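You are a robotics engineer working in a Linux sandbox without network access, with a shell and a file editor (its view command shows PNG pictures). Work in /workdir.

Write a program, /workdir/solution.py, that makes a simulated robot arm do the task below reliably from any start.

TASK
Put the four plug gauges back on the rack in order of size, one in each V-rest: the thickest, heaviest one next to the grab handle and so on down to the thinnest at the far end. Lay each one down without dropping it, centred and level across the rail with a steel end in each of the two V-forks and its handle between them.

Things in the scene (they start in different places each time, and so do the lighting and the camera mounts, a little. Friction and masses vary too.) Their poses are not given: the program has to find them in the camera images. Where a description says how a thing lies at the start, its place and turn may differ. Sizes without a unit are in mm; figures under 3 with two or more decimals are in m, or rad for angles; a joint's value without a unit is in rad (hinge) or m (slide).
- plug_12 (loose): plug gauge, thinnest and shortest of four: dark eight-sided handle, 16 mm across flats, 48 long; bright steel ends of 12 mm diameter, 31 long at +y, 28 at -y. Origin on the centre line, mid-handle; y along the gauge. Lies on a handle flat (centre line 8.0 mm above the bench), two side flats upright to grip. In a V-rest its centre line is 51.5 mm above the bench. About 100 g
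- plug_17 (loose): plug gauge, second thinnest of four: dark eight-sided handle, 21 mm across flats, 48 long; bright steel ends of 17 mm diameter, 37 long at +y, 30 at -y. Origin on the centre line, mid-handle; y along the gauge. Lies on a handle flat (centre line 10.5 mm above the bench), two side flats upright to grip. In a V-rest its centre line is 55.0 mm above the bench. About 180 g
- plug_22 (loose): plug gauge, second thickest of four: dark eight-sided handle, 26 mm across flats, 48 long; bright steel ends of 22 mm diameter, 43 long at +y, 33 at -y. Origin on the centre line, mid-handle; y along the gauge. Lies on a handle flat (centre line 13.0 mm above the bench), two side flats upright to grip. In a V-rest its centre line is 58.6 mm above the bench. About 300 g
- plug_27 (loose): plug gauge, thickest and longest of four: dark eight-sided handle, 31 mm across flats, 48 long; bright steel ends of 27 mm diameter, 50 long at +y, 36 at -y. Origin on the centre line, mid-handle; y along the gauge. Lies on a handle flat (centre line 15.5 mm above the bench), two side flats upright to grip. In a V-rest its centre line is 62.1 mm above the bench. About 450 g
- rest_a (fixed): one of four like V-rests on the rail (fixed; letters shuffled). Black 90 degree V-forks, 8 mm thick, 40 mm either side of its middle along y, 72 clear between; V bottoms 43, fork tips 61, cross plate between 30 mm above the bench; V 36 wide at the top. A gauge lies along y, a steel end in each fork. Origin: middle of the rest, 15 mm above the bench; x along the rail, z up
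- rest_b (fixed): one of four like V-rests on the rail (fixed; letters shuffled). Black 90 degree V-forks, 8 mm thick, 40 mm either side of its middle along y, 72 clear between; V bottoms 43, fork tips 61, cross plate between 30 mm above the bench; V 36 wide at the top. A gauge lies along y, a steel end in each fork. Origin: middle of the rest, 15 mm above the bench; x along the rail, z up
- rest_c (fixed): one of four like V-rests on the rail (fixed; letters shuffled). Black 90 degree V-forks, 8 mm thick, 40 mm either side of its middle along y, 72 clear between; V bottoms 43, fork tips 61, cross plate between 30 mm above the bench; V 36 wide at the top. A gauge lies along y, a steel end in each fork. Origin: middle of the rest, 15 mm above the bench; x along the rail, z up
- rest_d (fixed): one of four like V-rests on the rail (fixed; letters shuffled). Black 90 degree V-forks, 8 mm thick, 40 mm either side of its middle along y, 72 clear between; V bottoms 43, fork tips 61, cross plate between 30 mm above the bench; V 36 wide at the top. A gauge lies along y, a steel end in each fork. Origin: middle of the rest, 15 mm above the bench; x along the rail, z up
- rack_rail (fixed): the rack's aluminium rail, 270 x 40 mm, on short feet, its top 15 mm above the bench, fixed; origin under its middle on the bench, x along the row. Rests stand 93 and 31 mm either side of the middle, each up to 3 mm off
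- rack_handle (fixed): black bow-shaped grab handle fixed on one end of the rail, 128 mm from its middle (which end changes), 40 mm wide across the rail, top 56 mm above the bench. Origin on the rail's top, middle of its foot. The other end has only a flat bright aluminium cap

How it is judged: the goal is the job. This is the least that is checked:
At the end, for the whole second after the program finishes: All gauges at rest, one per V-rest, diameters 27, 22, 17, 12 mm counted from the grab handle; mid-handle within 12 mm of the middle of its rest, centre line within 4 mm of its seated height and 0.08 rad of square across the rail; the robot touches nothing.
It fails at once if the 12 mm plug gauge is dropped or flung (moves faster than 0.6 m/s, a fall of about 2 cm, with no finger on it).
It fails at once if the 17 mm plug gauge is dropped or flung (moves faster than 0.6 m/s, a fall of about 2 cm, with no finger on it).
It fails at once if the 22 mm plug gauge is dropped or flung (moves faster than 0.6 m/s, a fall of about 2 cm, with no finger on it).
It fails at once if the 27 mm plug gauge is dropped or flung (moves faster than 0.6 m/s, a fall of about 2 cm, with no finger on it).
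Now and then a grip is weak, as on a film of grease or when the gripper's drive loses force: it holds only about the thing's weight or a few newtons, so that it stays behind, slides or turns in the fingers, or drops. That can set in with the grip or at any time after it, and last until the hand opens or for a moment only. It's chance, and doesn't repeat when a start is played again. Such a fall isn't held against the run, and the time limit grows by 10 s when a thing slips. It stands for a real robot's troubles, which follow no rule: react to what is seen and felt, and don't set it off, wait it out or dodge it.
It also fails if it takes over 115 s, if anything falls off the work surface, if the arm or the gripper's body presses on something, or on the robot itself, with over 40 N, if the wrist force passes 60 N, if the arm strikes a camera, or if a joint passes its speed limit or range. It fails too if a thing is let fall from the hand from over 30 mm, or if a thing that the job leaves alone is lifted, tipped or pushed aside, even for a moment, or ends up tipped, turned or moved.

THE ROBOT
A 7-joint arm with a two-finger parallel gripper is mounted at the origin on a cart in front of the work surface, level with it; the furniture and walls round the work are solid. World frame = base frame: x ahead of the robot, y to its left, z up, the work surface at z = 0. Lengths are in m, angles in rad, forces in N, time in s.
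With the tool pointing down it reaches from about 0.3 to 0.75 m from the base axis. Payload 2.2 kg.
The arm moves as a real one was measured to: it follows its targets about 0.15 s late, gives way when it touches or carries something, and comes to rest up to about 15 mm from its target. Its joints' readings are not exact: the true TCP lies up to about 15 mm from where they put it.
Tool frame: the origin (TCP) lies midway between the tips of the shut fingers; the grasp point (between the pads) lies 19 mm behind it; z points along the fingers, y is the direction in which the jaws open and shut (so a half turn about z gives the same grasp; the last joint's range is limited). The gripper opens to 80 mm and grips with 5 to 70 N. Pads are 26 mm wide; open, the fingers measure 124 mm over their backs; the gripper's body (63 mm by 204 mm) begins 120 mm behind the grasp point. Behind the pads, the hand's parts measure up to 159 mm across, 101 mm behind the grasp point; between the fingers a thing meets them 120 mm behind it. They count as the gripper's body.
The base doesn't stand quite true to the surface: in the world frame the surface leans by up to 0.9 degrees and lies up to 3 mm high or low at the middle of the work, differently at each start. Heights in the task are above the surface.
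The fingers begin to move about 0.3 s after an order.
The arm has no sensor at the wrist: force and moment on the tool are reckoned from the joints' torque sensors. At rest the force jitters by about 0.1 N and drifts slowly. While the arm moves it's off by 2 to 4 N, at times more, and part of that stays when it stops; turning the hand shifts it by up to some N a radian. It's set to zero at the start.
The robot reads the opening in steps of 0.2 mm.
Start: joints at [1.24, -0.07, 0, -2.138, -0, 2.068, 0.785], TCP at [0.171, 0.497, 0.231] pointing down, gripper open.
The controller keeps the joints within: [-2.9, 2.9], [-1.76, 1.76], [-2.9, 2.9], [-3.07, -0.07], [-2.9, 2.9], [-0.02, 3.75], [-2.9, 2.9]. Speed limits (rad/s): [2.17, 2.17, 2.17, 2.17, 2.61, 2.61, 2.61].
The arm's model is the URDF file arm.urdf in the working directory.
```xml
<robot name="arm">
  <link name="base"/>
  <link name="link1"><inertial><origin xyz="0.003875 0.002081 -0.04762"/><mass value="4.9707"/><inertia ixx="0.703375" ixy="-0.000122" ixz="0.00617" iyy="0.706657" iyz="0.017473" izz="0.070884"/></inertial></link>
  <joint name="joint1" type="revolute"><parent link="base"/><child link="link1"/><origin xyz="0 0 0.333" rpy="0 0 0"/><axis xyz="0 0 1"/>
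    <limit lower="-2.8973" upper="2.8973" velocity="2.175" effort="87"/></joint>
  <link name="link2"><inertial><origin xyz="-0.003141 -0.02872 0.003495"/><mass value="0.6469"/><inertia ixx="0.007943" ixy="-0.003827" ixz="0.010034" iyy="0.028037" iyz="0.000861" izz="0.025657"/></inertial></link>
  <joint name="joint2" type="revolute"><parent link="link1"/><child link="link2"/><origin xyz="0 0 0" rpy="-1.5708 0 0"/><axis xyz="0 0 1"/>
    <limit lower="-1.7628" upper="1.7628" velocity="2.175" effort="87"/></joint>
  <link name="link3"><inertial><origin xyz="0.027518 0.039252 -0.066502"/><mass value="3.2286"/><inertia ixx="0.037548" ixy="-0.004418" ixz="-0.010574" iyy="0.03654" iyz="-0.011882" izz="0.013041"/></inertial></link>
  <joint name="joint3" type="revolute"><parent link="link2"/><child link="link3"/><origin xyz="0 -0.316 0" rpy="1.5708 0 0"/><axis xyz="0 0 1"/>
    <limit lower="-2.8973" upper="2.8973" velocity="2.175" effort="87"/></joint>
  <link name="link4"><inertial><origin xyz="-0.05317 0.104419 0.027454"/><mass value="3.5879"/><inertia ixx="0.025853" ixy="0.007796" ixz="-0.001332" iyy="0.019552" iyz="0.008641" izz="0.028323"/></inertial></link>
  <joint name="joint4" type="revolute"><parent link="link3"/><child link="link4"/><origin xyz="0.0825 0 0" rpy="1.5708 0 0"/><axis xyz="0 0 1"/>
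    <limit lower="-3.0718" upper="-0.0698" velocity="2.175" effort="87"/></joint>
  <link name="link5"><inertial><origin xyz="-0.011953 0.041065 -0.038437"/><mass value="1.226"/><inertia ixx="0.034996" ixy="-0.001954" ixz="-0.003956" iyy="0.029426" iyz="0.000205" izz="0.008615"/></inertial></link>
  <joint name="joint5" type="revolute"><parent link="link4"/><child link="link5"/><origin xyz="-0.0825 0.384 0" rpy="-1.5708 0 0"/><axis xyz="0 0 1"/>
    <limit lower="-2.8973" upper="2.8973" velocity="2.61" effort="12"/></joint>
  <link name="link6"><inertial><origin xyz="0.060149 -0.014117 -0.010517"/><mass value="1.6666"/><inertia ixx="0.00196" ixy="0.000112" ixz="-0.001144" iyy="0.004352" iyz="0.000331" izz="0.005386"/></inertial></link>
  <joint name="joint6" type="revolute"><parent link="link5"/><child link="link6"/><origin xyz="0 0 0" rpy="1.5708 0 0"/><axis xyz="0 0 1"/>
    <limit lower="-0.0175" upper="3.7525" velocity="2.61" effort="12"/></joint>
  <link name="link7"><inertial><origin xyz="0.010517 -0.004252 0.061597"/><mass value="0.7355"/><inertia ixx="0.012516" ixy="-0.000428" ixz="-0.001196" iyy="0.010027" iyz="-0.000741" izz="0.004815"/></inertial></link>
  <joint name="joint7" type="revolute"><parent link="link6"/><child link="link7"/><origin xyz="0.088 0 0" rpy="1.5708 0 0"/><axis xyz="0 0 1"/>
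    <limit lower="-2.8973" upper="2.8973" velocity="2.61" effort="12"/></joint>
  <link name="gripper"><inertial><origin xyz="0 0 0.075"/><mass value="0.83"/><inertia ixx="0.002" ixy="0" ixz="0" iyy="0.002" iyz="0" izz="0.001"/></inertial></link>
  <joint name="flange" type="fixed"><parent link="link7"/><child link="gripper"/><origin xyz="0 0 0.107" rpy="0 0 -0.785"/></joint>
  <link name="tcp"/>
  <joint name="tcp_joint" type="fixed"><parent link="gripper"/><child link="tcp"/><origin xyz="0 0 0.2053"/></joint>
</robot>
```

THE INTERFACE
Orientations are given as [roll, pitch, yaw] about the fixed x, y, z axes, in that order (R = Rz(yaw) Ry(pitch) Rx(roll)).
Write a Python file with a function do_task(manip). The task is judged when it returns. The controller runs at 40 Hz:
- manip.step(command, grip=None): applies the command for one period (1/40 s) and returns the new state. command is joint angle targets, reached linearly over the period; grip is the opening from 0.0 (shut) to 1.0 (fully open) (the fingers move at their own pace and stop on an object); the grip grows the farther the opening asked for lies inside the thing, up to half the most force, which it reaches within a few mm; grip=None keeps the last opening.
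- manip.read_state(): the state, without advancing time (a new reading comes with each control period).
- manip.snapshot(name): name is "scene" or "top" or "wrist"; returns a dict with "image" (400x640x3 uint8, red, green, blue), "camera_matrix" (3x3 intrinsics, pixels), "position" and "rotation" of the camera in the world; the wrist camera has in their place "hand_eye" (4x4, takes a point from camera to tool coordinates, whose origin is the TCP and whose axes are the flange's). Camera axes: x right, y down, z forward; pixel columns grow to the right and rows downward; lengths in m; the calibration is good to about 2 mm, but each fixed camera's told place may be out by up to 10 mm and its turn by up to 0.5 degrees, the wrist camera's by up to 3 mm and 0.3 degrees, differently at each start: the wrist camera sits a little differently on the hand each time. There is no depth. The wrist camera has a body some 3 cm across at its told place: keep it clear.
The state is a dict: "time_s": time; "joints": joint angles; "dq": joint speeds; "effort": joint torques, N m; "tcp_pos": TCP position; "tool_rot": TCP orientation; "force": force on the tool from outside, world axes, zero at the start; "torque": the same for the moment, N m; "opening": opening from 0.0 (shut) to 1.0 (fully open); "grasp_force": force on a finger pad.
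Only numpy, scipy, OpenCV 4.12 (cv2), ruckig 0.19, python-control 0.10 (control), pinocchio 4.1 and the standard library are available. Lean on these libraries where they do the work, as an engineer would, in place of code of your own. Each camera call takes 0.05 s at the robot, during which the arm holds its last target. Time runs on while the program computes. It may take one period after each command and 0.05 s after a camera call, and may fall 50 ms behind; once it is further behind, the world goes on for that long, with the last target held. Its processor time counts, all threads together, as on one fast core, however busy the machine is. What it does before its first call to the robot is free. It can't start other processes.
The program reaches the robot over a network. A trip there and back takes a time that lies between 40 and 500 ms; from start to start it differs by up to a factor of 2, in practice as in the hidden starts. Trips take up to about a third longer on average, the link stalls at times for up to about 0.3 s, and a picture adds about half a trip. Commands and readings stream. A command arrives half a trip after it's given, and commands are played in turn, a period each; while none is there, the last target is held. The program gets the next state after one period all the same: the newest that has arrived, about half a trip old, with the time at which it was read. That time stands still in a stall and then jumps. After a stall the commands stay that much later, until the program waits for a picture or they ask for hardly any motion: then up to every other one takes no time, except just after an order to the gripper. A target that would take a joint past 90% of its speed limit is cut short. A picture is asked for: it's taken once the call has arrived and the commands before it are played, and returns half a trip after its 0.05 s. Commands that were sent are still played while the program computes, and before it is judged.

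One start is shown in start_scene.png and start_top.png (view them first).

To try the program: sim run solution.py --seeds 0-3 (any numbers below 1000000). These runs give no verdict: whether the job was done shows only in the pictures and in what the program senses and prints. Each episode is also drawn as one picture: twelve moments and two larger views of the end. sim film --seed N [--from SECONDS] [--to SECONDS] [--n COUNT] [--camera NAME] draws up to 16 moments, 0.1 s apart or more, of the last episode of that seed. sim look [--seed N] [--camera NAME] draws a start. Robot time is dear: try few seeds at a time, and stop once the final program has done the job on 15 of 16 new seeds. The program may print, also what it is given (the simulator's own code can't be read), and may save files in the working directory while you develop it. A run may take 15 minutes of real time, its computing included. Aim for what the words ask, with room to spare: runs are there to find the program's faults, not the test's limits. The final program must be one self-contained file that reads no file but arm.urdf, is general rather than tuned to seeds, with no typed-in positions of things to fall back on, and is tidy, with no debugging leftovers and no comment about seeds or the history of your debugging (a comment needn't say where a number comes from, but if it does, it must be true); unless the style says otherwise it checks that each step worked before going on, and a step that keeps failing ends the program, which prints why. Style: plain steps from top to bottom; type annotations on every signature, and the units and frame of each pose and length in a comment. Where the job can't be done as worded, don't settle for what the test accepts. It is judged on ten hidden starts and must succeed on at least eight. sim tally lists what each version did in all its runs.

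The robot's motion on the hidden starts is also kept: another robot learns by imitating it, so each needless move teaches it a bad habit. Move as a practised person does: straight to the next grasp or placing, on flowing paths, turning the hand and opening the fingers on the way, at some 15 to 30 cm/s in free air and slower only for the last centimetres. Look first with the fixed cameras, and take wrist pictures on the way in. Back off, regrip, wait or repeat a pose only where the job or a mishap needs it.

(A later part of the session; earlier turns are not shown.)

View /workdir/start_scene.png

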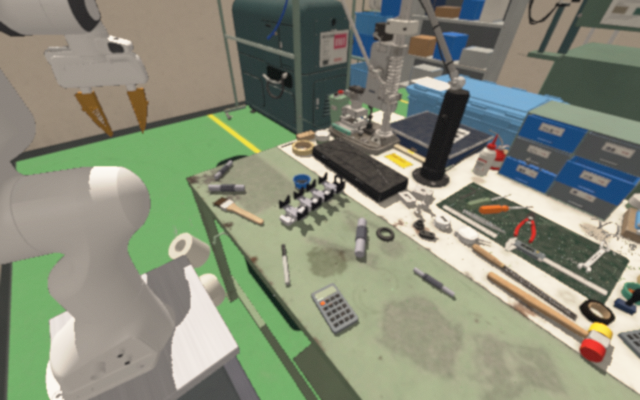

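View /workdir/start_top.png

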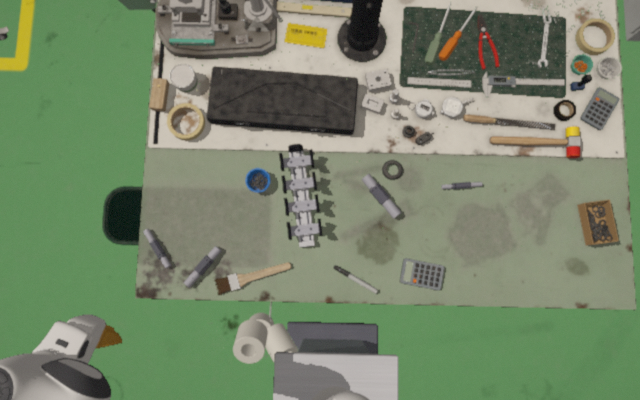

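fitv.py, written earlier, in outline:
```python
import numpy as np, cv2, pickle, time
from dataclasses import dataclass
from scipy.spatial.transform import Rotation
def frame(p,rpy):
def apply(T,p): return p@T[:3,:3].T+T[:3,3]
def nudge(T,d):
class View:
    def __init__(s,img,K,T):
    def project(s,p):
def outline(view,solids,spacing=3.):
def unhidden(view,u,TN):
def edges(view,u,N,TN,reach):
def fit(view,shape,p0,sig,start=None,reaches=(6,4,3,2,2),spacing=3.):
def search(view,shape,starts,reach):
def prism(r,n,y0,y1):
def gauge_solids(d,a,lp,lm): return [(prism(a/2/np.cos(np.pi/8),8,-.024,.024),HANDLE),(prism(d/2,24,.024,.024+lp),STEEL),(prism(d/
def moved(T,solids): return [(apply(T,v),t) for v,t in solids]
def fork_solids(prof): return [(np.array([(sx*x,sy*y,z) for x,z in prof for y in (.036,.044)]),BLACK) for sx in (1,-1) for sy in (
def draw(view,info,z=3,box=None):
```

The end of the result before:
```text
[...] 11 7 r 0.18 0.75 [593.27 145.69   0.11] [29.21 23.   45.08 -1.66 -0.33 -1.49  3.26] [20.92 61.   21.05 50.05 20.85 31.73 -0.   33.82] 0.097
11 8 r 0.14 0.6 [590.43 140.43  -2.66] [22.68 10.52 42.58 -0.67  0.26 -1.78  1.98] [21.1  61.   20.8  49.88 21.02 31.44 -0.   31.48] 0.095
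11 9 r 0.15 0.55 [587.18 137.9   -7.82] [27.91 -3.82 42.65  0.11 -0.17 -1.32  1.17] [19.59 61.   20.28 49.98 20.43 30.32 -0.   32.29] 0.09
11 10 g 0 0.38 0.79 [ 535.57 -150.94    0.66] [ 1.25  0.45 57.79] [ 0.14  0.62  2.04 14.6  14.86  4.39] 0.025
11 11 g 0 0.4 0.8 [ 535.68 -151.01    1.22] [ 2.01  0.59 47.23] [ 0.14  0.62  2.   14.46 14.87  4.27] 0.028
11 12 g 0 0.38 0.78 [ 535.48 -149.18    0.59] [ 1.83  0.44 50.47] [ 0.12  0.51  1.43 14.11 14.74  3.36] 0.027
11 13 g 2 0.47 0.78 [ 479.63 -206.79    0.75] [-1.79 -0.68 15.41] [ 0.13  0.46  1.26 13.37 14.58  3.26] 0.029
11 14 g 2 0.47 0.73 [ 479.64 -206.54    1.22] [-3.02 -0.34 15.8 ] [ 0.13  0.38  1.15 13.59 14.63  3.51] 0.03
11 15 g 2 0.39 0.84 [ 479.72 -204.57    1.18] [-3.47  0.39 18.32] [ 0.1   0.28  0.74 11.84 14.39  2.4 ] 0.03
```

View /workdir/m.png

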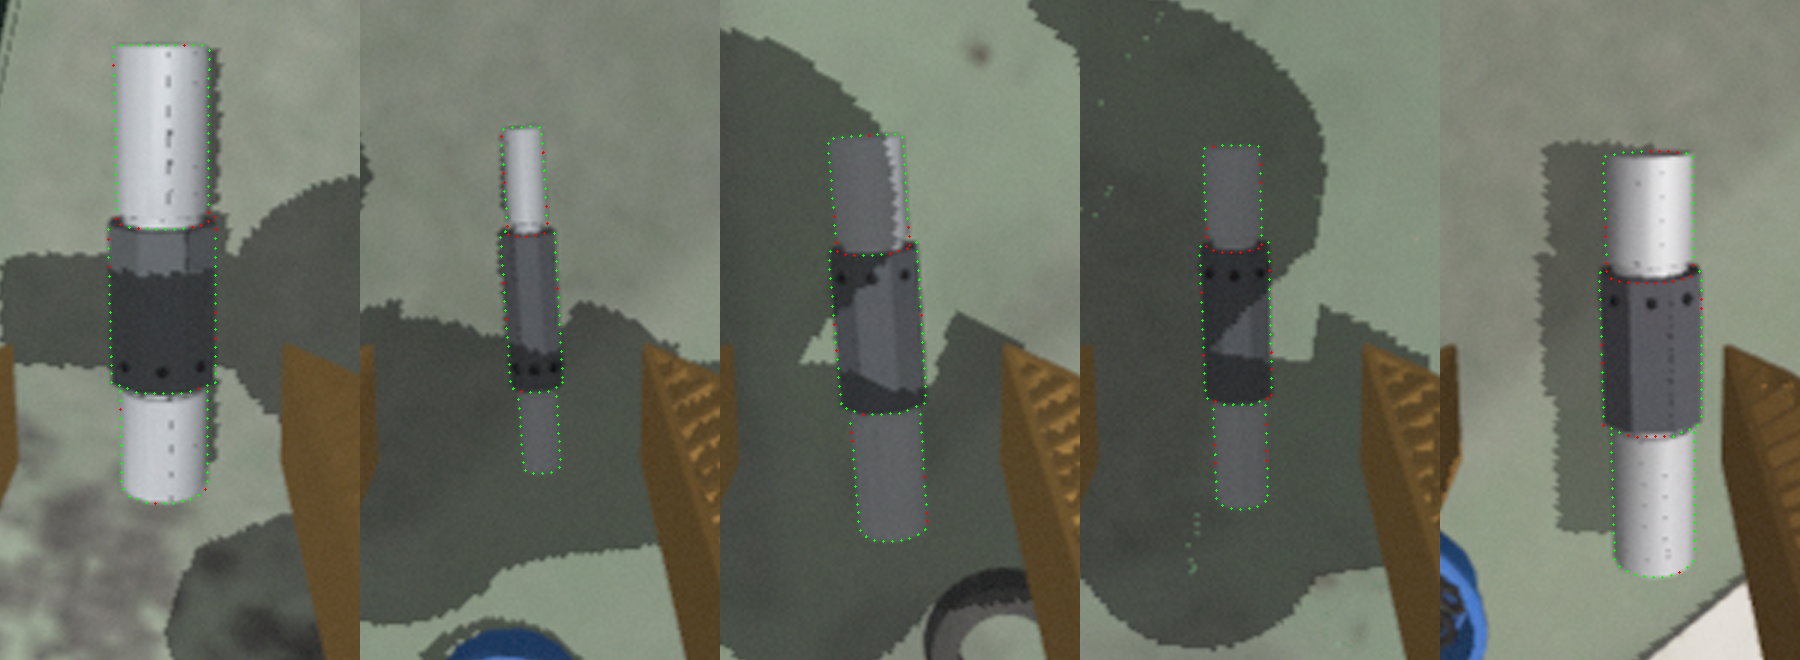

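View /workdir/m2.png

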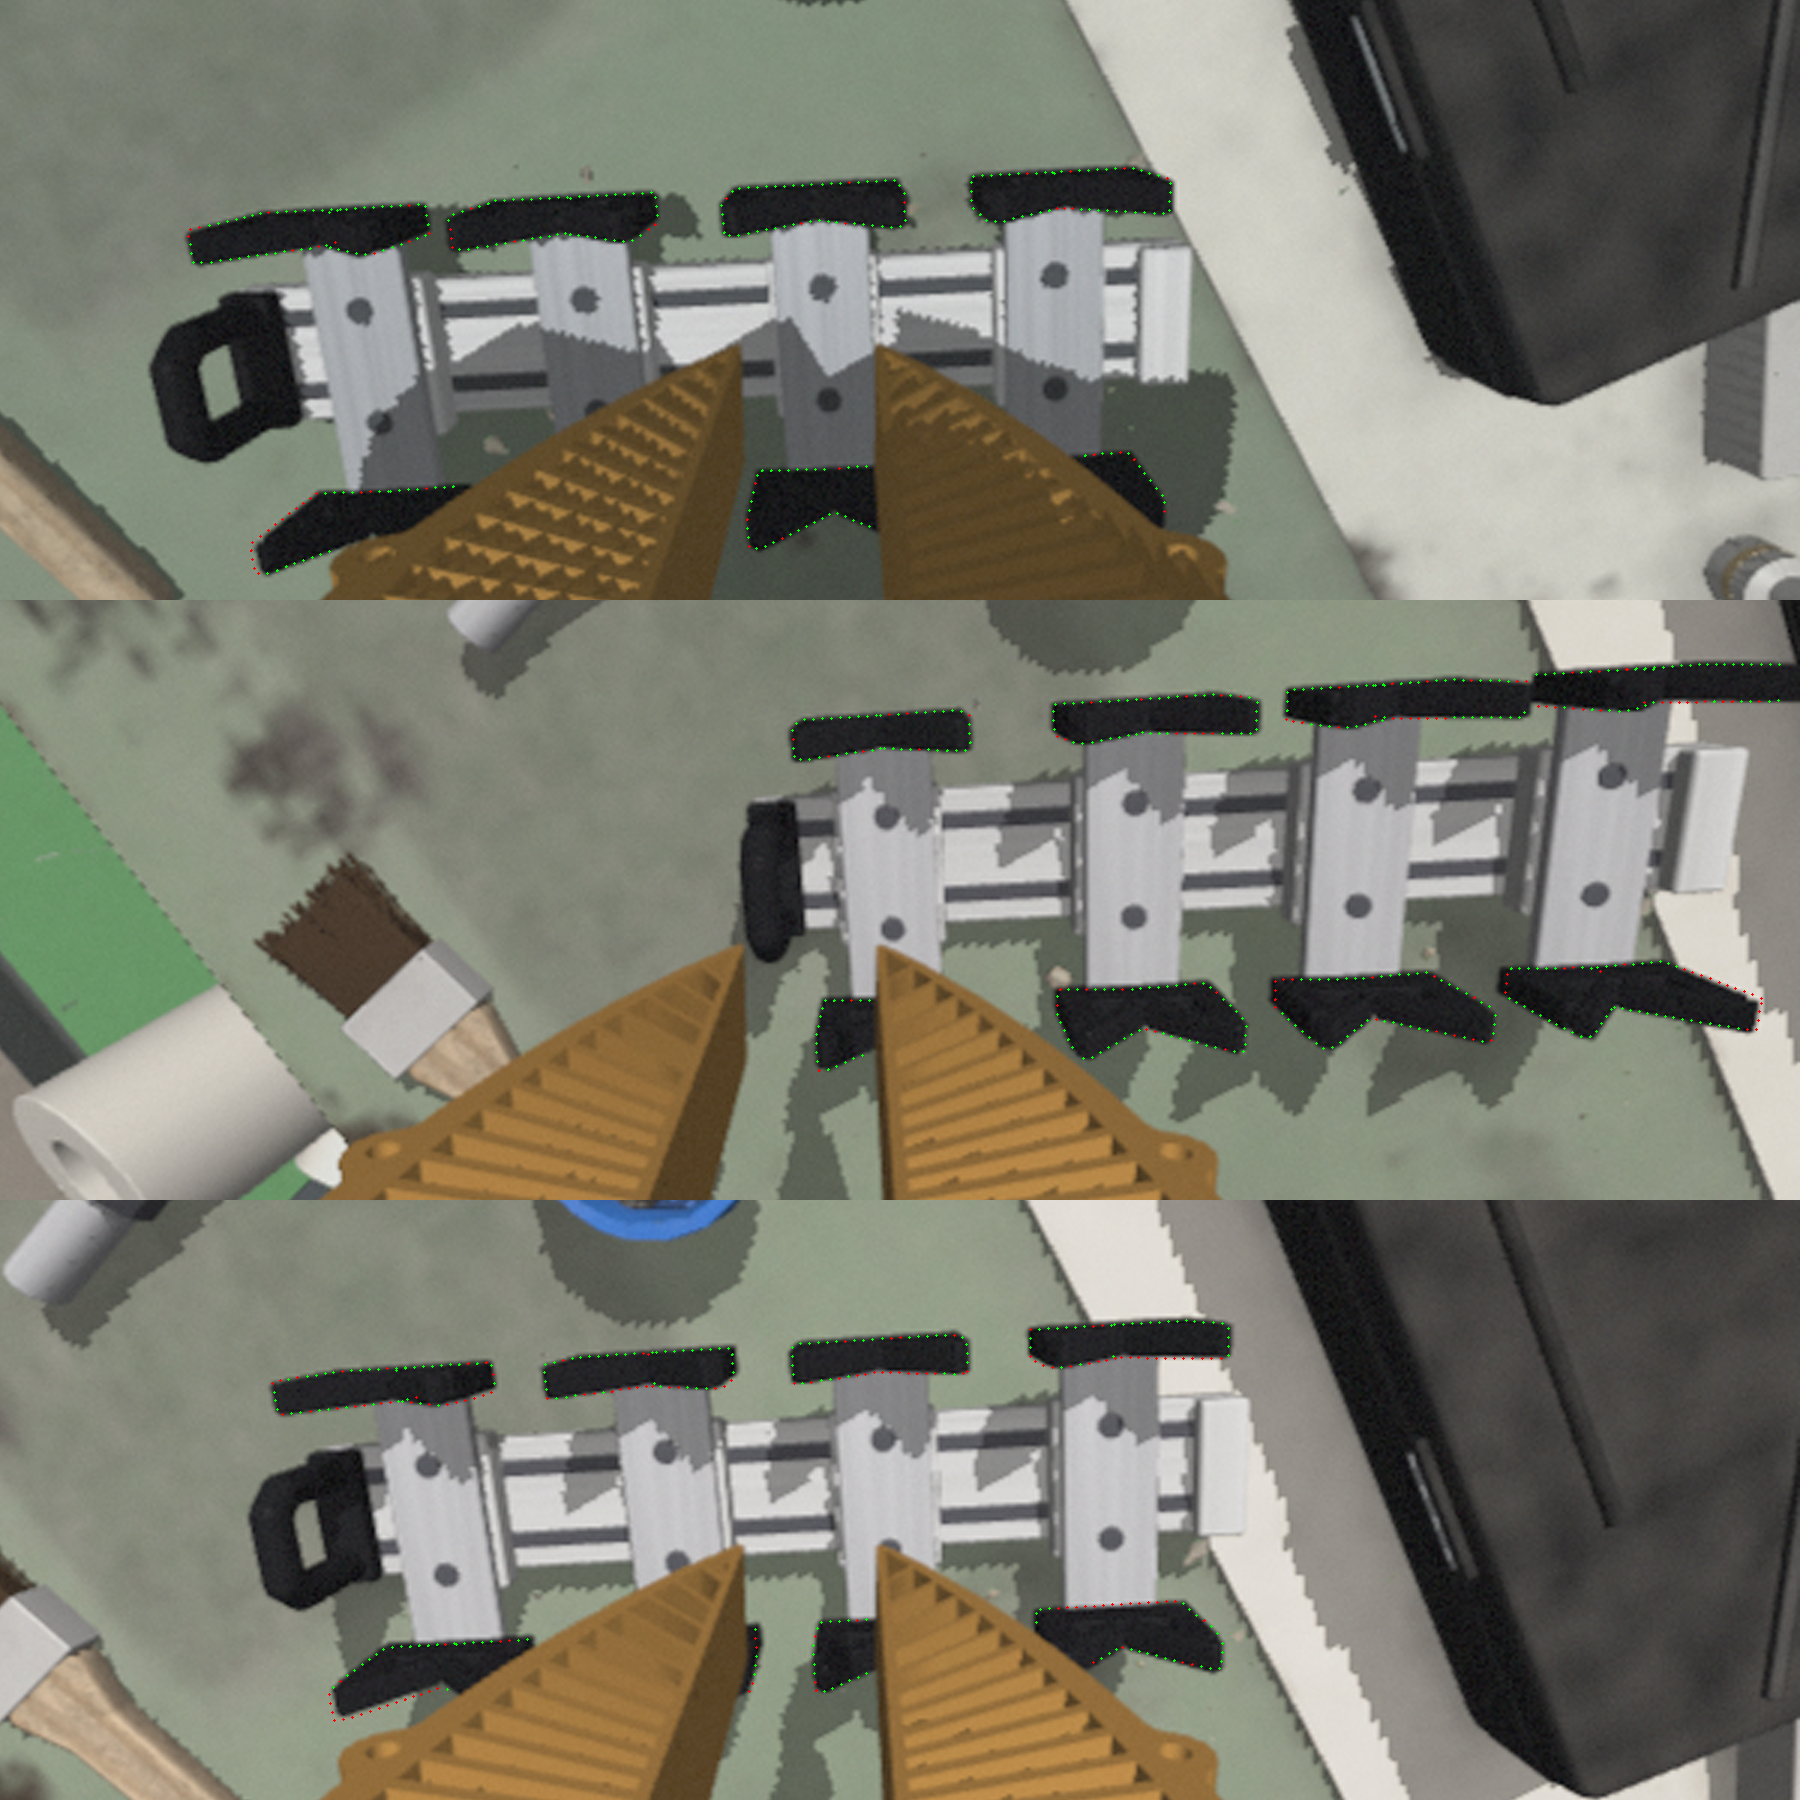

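```bash
cd /workdir; cat > t2.py <<'E'
from fitv import *
import pinocchio as pin
from scipy.optimize import least_squares
np.set_printoptions(precision=2,suppress=True,linewidth=170); cv2.setNumThreads(1)
M=pin.buildModelFromUrdf('arm.urdf'); D=M.createData(); FR=M.getFrameId('tcp')
def fk(q): pin.framesForwardKinematics(M,D,q); return D.oMf[FR].homogeneous.copy()
prof=[(0,.043),(.018,.061),(.021,.061),(.022,.05),(.021,.031),(0,.031)]
for k1 in (0,-.02,-.04,-.06,-.08):
  out=[]
  for k in (0,11):
    log,pics,s=pickle.load(open(f'data/m{k}.pkl','rb'))
    for n,p in enumerate(pics[1:]):
        if p[0]!='r': continue
        im=dict(p[1]); im['image']=cv2.undistort(im['image'],im['camera_matrix'],np.array([k1,0,0,0.]))
        v=wview(im,p[2]); g=p[3];T=frame([g[1],g[2],0],[0,0,g[3]])
        def shape(p):
            S=fork_solids(p[10:].reshape(-1,2)); R=nudge(T,p)
            return [(apply(R,v+[x+o,0,0]),t) for x,o in zip((-.093,-.031,.031,.093),p[6:10]) for v,t in S]
        p0=np.r_[np.zeros(10),np.ravel(prof)]
        st,sc=search(v,shape,[p0+z*np.eye(22)[2] for z in (-.012,0,.012)],36)
        q,ql,info=fit(v,shape,p0,np.r_[.02,.02,.02,.03,.03,.1,[.002]*4,1e-6,.002,.002,.002,.003,.002,.003,.005,.003,.005,1e-6,.005],st,(6,4,4,3,3,3,2,2,2,2))
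        print(k1,k,n,round(ql,2),np.median(abs(info[2])).round(2),nudge(T,q)[:3,3]*1000,q[3:10]*1000,q[11:]*1000)
ims=[]
for k in range(16):
    d=pickle.load(open(f'data/a{k}.pkl','rb')); w=d['wrist']; v=View(w['image'],w['camera_matrix'],w['hand_eye'])
    def shape(p): return [(np.array([(x*p[3],s*y,z) for x in (-1,1) for y,z in ((.04,0),(.04+p[4],0),(.04,-.05),(.04+p[5],-.05))])+p[:3],FINGER) for s in (1,-1)]+[(np.array([(x,y,z) for x in (-.02,.02) for y in (-.07,.07) for z in (-.04,-.06)]),COVER)]
    q,ql,info=fit(v,shape,[0,0,0,.013,.002,.016],[.003,.003,.003,.002,.002,.004],None,(8,6,4,3,2,2),2.); print(k,round(ql,2),q*1000)
    ims.append(draw(v,info,4,(130,200,500,320)))
cv2.imwrite('m.png',np.vstack(ims[:3]))
E
python t2.py
```

View /workdir/m.png

```text
0 0 6 0.83 0.28 [564.85  79.86   5.77] [33.15 11.27 35.43 -1.37 -0.56  1.42  0.43] [42.31 18.14 61.95 20.76 60.44 21.03 49.99 20.9  31.96 -0.   32.25]
0 0 7 0.76 0.3 [564.55  81.53   5.9 ] [25.81 11.67 37.4  -1.4  -0.58  1.45  0.47] [42.8  18.   61.81 20.96 60.18 21.21 49.48 21.05 31.71 -0.   32.46]
0 0 8 0.8 0.23 [561.31  75.64   4.42] [34.44 13.84 35.72 -1.12 -0.93  1.34  0.64] [42.32 18.01 61.73 21.35 60.9  22.   50.   21.35 30.8  -0.   31.78]
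0 0 9 0.79 0.3 [559.8   72.52   2.83] [37.08 18.81 34.57 -1.09 -0.68  1.36  0.34] [42.5  17.99 61.3  20.   60.45 21.66 52.39 20.31 31.07 -0.   33.39]
0 11 6 0.78 0.22 [594.23 143.69  -0.29] [40.42 28.69 43.87 -1.42 -0.44 -1.31  2.93] [42.05 17.65 61.04 21.41 61.37 21.16 49.59 20.68 31.52 -0.   34.2 ]
0 11 7 0.77 0.28 [593.38 145.32  -0.13] [35.57 27.27 45.55 -1.45 -0.39 -1.53  3.15] [42.56 17.95 61.24 20.79 60.68 20.98 49.81 20.9  31.57 -0.   33.82]
0 11 8 0.77 0.29 [590.72 139.4   -4.25] [43.86 33.83 44.28 -0.51 -0.62 -1.17  2.08] [41.84 18.21 60.91 20.89 61.18 22.19 51.14 20.58 32.5  -0.   34.73]
0 11 9 0.75 0.3 [588.81 136.15  -5.66] [56.53 25.66 42.5  -0.86 -0.4  -1.79  2.83] [41.83 18.24 60.83 21.02 61.86 20.76 49.97 20.68 31.41 -0.   33.21]
-0.02 0 6 0.8 0.26 [565.37  79.79   6.7 ] [33.22 18.73 36.83 -1.84 -0.38  1.56  0.58] [42.08 17.98 61.58 20.61 61.21 20.96 49.89 20.76 31.19 -0.   32.07]
-0.02 0 7 0.75 0.32 [565.09  81.46   7.35] [27.11 21.84 39.55 -1.93 -0.38  1.69  0.55] [42.53 17.85 61.43 20.72 61.   20.98 49.85 21.09 31.16  0.   31.65]
-0.02 0 8 0.81 0.19 [561.01  75.84   5.31] [36.82  6.85 34.5  -1.05 -0.93  1.28  0.65] [41.97 17.92 61.35 21.2  61.66 22.   50.   21.49 31.15 -0.   31.27]
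-0.02 0 9 0.68 0.31 [559.48  73.13   4.37] [33.2   9.24 32.39 -1.36 -0.29  0.77  0.82] [42.52 18.29 61.38 20.56 60.68 21.92 51.61 20.7  30.68  0.   32.55]
-0.02 11 6 0.77 0.25 [594.73 143.72   0.64] [41.6  38.73 46.75 -1.63 -0.39 -1.34  3.12] [42.1  17.65 61.34 21.1  60.82 21.08 49.88 20.78 32.2  -0.   34.57]
-0.02 11 7 0.73 0.3 [594.12 145.24   1.08] [37.39 43.11 49.19 -1.73 -0.32 -1.35  3.16] [42.39 17.93 61.41 21.11 60.59 21.13 49.97 20.85 31.79 -0.   34.03]
-0.02 11 8 0.77 0.26 [590.79 139.69  -3.61] [39.77 30.84 43.89 -0.5  -0.41 -1.91  2.59] [41.6  18.26 61.11 21.16 61.2  22.   50.   20.92 33.6  -0.   34.93]
-0.02 11 9 0.75 0.31 [588.91 136.1   -3.98] [63.99 28.89 40.81 -1.02 -0.45 -1.03  2.28] [42.27 17.78 61.3  20.97 60.99 22.   50.   21.18 30.48  0.   34.  ]
-0.04 0 6 0.73 0.31 [565.93  79.92   8.14] [33.42 30.78 39.94 -1.82 -0.22  1.56  0.38] [41.92 17.74 61.46 20.52 61.43 21.04 50.   20.79 31.76  0.   31.9 ]
-0.04 0 7 0.72 0.37 [566.24  81.32   8.9 ] [26.46 44.16 44.1  -2.03 -0.44  1.68  0.7 ] [42.11 17.9  61.08 20.47 61.7  21.43 49.79 21.6  30.87 -0.   32.54]
-0.04 0 8 0.84 0.22 [561.25  76.12   5.79] [31.97  4.16 34.19 -0.82 -0.65  1.06  0.35] [42.26 18.13 61.29 21.17 61.28 22.   50.   21.28 31.49 -0.   31.85]
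-0.04 0 9 0.72 0.33 [559.12  73.61   5.73] [34.71 -6.   29.13 -1.35 -0.35  0.53  1.12] [42.71 17.94 61.2  21.17 60.96 21.15 49.98 21.14 30.83 -0.   32.36]
-0.04 11 6 0.77 0.27 [595.52 143.78   2.27] [41.3  55.46 50.43 -1.87 -0.15 -1.13  2.89] [42.   17.62 61.12 21.12 61.26 21.14 49.81 20.67 31.77 -0.   34.33]
-0.04 11 7 0.73 0.32 [594.73 145.34   2.95] [39.5  58.46 53.02 -1.58 -0.16 -1.25  2.74] [42.07 18.05 61.18 21.09 61.25 21.07 49.97 20.76 31.93 -0.   33.41]
-0.04 11 8 0.75 0.28 [590.61 139.84  -2.53] [41.99 26.45 43.03 -0.55 -0.31 -1.95  2.59] [41.74 18.51 61.07 21.1  61.26 20.92 49.73 21.08 33.65  0.   34.23]
-0.04 11 9 0.69 0.34 [588.17 136.7   -2.68] [65.95 11.38 37.54 -0.84 -0.16 -0.9   1.68] [42.51 17.75 61.55 20.94 60.7  21.45 50.   21.6  29.98 -0.   33.29]
-0.06 0 6 0.68 0.34 [566.38  80.32   9.27] [28.44 38.31 43.22 -1.58 -0.51  1.47  0.53] [41.93 17.79 61.28 20.56 61.63 20.86 49.47 21.1  32.37 -0.   31.7 ]
-0.06 0 7 0.68 0.37 [566.67  81.71   9.8 ] [21.96 48.24 47.15 -1.24 -0.68  1.9  -0.07] [41.96 18.17 61.74 20.93 61.09 22.   50.   20.64 31.91  0.   31.98]
-0.06 0 8 0.79 0.26 [560.9   76.44   6.73] [33.23 -6.04 32.38 -0.8  -0.6   0.85  0.49] [42.16 18.16 61.32 21.21 61.41 22.   50.   21.33 31.69 -0.   31.42]
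-0.06 0 9 0.71 0.38 [558.49  74.15   7.38] [ 39.78 -21.16  25.2   -1.31  -0.34   0.54   1.07] [42.52 17.63 61.28 20.68 61.14 22.09 50.58 20.84 30.28  0.   31.94]
-0.06 11 6 0.72 0.33 [596.29 144.03   3.55] [35.35 65.7  52.96 -1.92 -0.17 -0.93  2.76] [41.76 17.6  60.96 21.17 61.54 21.33 50.04 20.7  31.92 -0.   34.81]
-0.06 11 7 0.71 0.4 [595.51 145.53   4.41] [33.92 67.65 55.13 -1.85 -0.21 -0.88  2.69] [41.95 18.21 60.88 21.14 61.69 21.09 49.94 20.91 31.31 -0.   33.91]
-0.06 11 8 0.76 0.3 [590.45 140.04  -1.65] [42.95 22.25 41.83 -0.94 -0.22 -1.9   2.83] [41.72 18.18 60.93 21.   61.53 20.57 49.76 21.34 33.12 -0.   34.13]
-0.06 11 9 0.72 0.38 [587.68 137.45  -1.28] [62.29  1.29 34.61 -0.81 -0.44 -1.25  2.29] [42.07 17.91 61.39 20.75 61.25 21.38 49.86 21.91 30.14  0.   33.68]
-0.08 0 6 0.65 0.39 [567.26  80.32  10.26] [25.69 49.   45.67 -1.5  -0.49  2.07 -0.18] [41.94 18.05 61.36 20.89 61.43 21.7  49.81 21.01 32.63 -0.   31.88]
-0.08 0 7 0.62 0.43 [567.06  81.82  11.12] [22.41 55.   48.77 -1.32 -0.64  1.33  0.54] [41.88 17.75 61.42 19.92 61.71 22.03 49.1  22.18 31.48 -0.   31.98]
-0.08 0 8 0.76 0.3 [560.73  76.84   7.81] [ 32.67 -14.85  30.37  -0.8   -0.49   0.15   1.08] [41.9  17.94 61.22 21.12 61.65 21.49 50.7  20.74 32.1  -0.   31.08]
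-0.08 0 9 0.62 0.32 [558.58  74.57   8.09] [ 35.52 -22.88  24.38  -1.34  -0.22   1.32   0.2 ] [42.06 17.96 61.6  21.21 60.98 20.76 50.74 20.16 31.76  0.   32.25]
-0.08 11 6 0.71 0.4 [596.97 144.51   5.01] [30.07 73.23 55.32 -1.88 -0.1  -1.23  2.94] [41.61 17.91 61.44 20.82 61.1  21.45 49.72 21.26 32.3  -0.   35.51]
-0.08 11 7 0.58 0.48 [595.12 145.8    4.85] [37.59 66.36 56.48 -0.25 -0.86 -1.4   2.27] [42.31 17.81 61.08 21.06 61.22 21.36 49.56 20.97 31.94  0.   33.16]
-0.08 11 8 0.78 0.31 [590.52 140.55  -0.06] [38.09 18.56 40.8  -0.84 -0.03 -2.06  2.71] [41.64 18.45 60.75 20.81 61.91 22.   50.   21.33 32.52  0.   33.83]
-0.08 11 9 0.66 0.43 [587.36 138.25   0.12] [ 54.42 -10.77  31.23  -1.3    0.26  -0.88   1.72] [42.5  18.28 60.8  20.01 61.31 21.44 50.34 22.9  30.38  0.   33.69]
0 0.81 [-1.8   2.04 -1.28 12.2   2.39 16.47]
1 0.85 [-1.14 -0.84 -2.74 12.49  2.19 16.5 ]
2 0.88 [-1.67  1.73 -1.93 12.26  2.05 16.44]
3 0.68 [-0.66  0.56 -1.23 12.7   2.66 16.6 ]
4 0.71 [ 0.2   1.24 -0.58 13.09  2.58 17.1 ]
5 0.64 [ 1.32  2.05 -1.83 13.58  2.91 17.82]
6 0.52 [-0.98  1.21 -1.32 12.56  2.87 16.35]
7 0.62 [-0.68  0.75 -1.51 12.7   2.45 16.78]
8 0.7 [-0.82  0.56 -2.13 12.64  2.39 16.75]
9 0.56 [-0.73  1.62 -0.32 12.68  2.64 17.01]
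10 0.52 [-1.18 -0.75 -1.18 12.48  1.98 16.25]
11 0.88 [-1.86  2.18 -1.03 12.17  2.63 16.76]
12 0.5 [-0.    0.08 -0.9  13.    2.32 17.02]
13 0.56 [-0.73  2.05 -0.36 12.67  2.8  16.94]
14 0.65 [-1.36  1.4  -1.47 12.4   2.6  16.44]
15 0.58 [-0.67 -1.54 -0.92 12.7   2.63 16.97]
```

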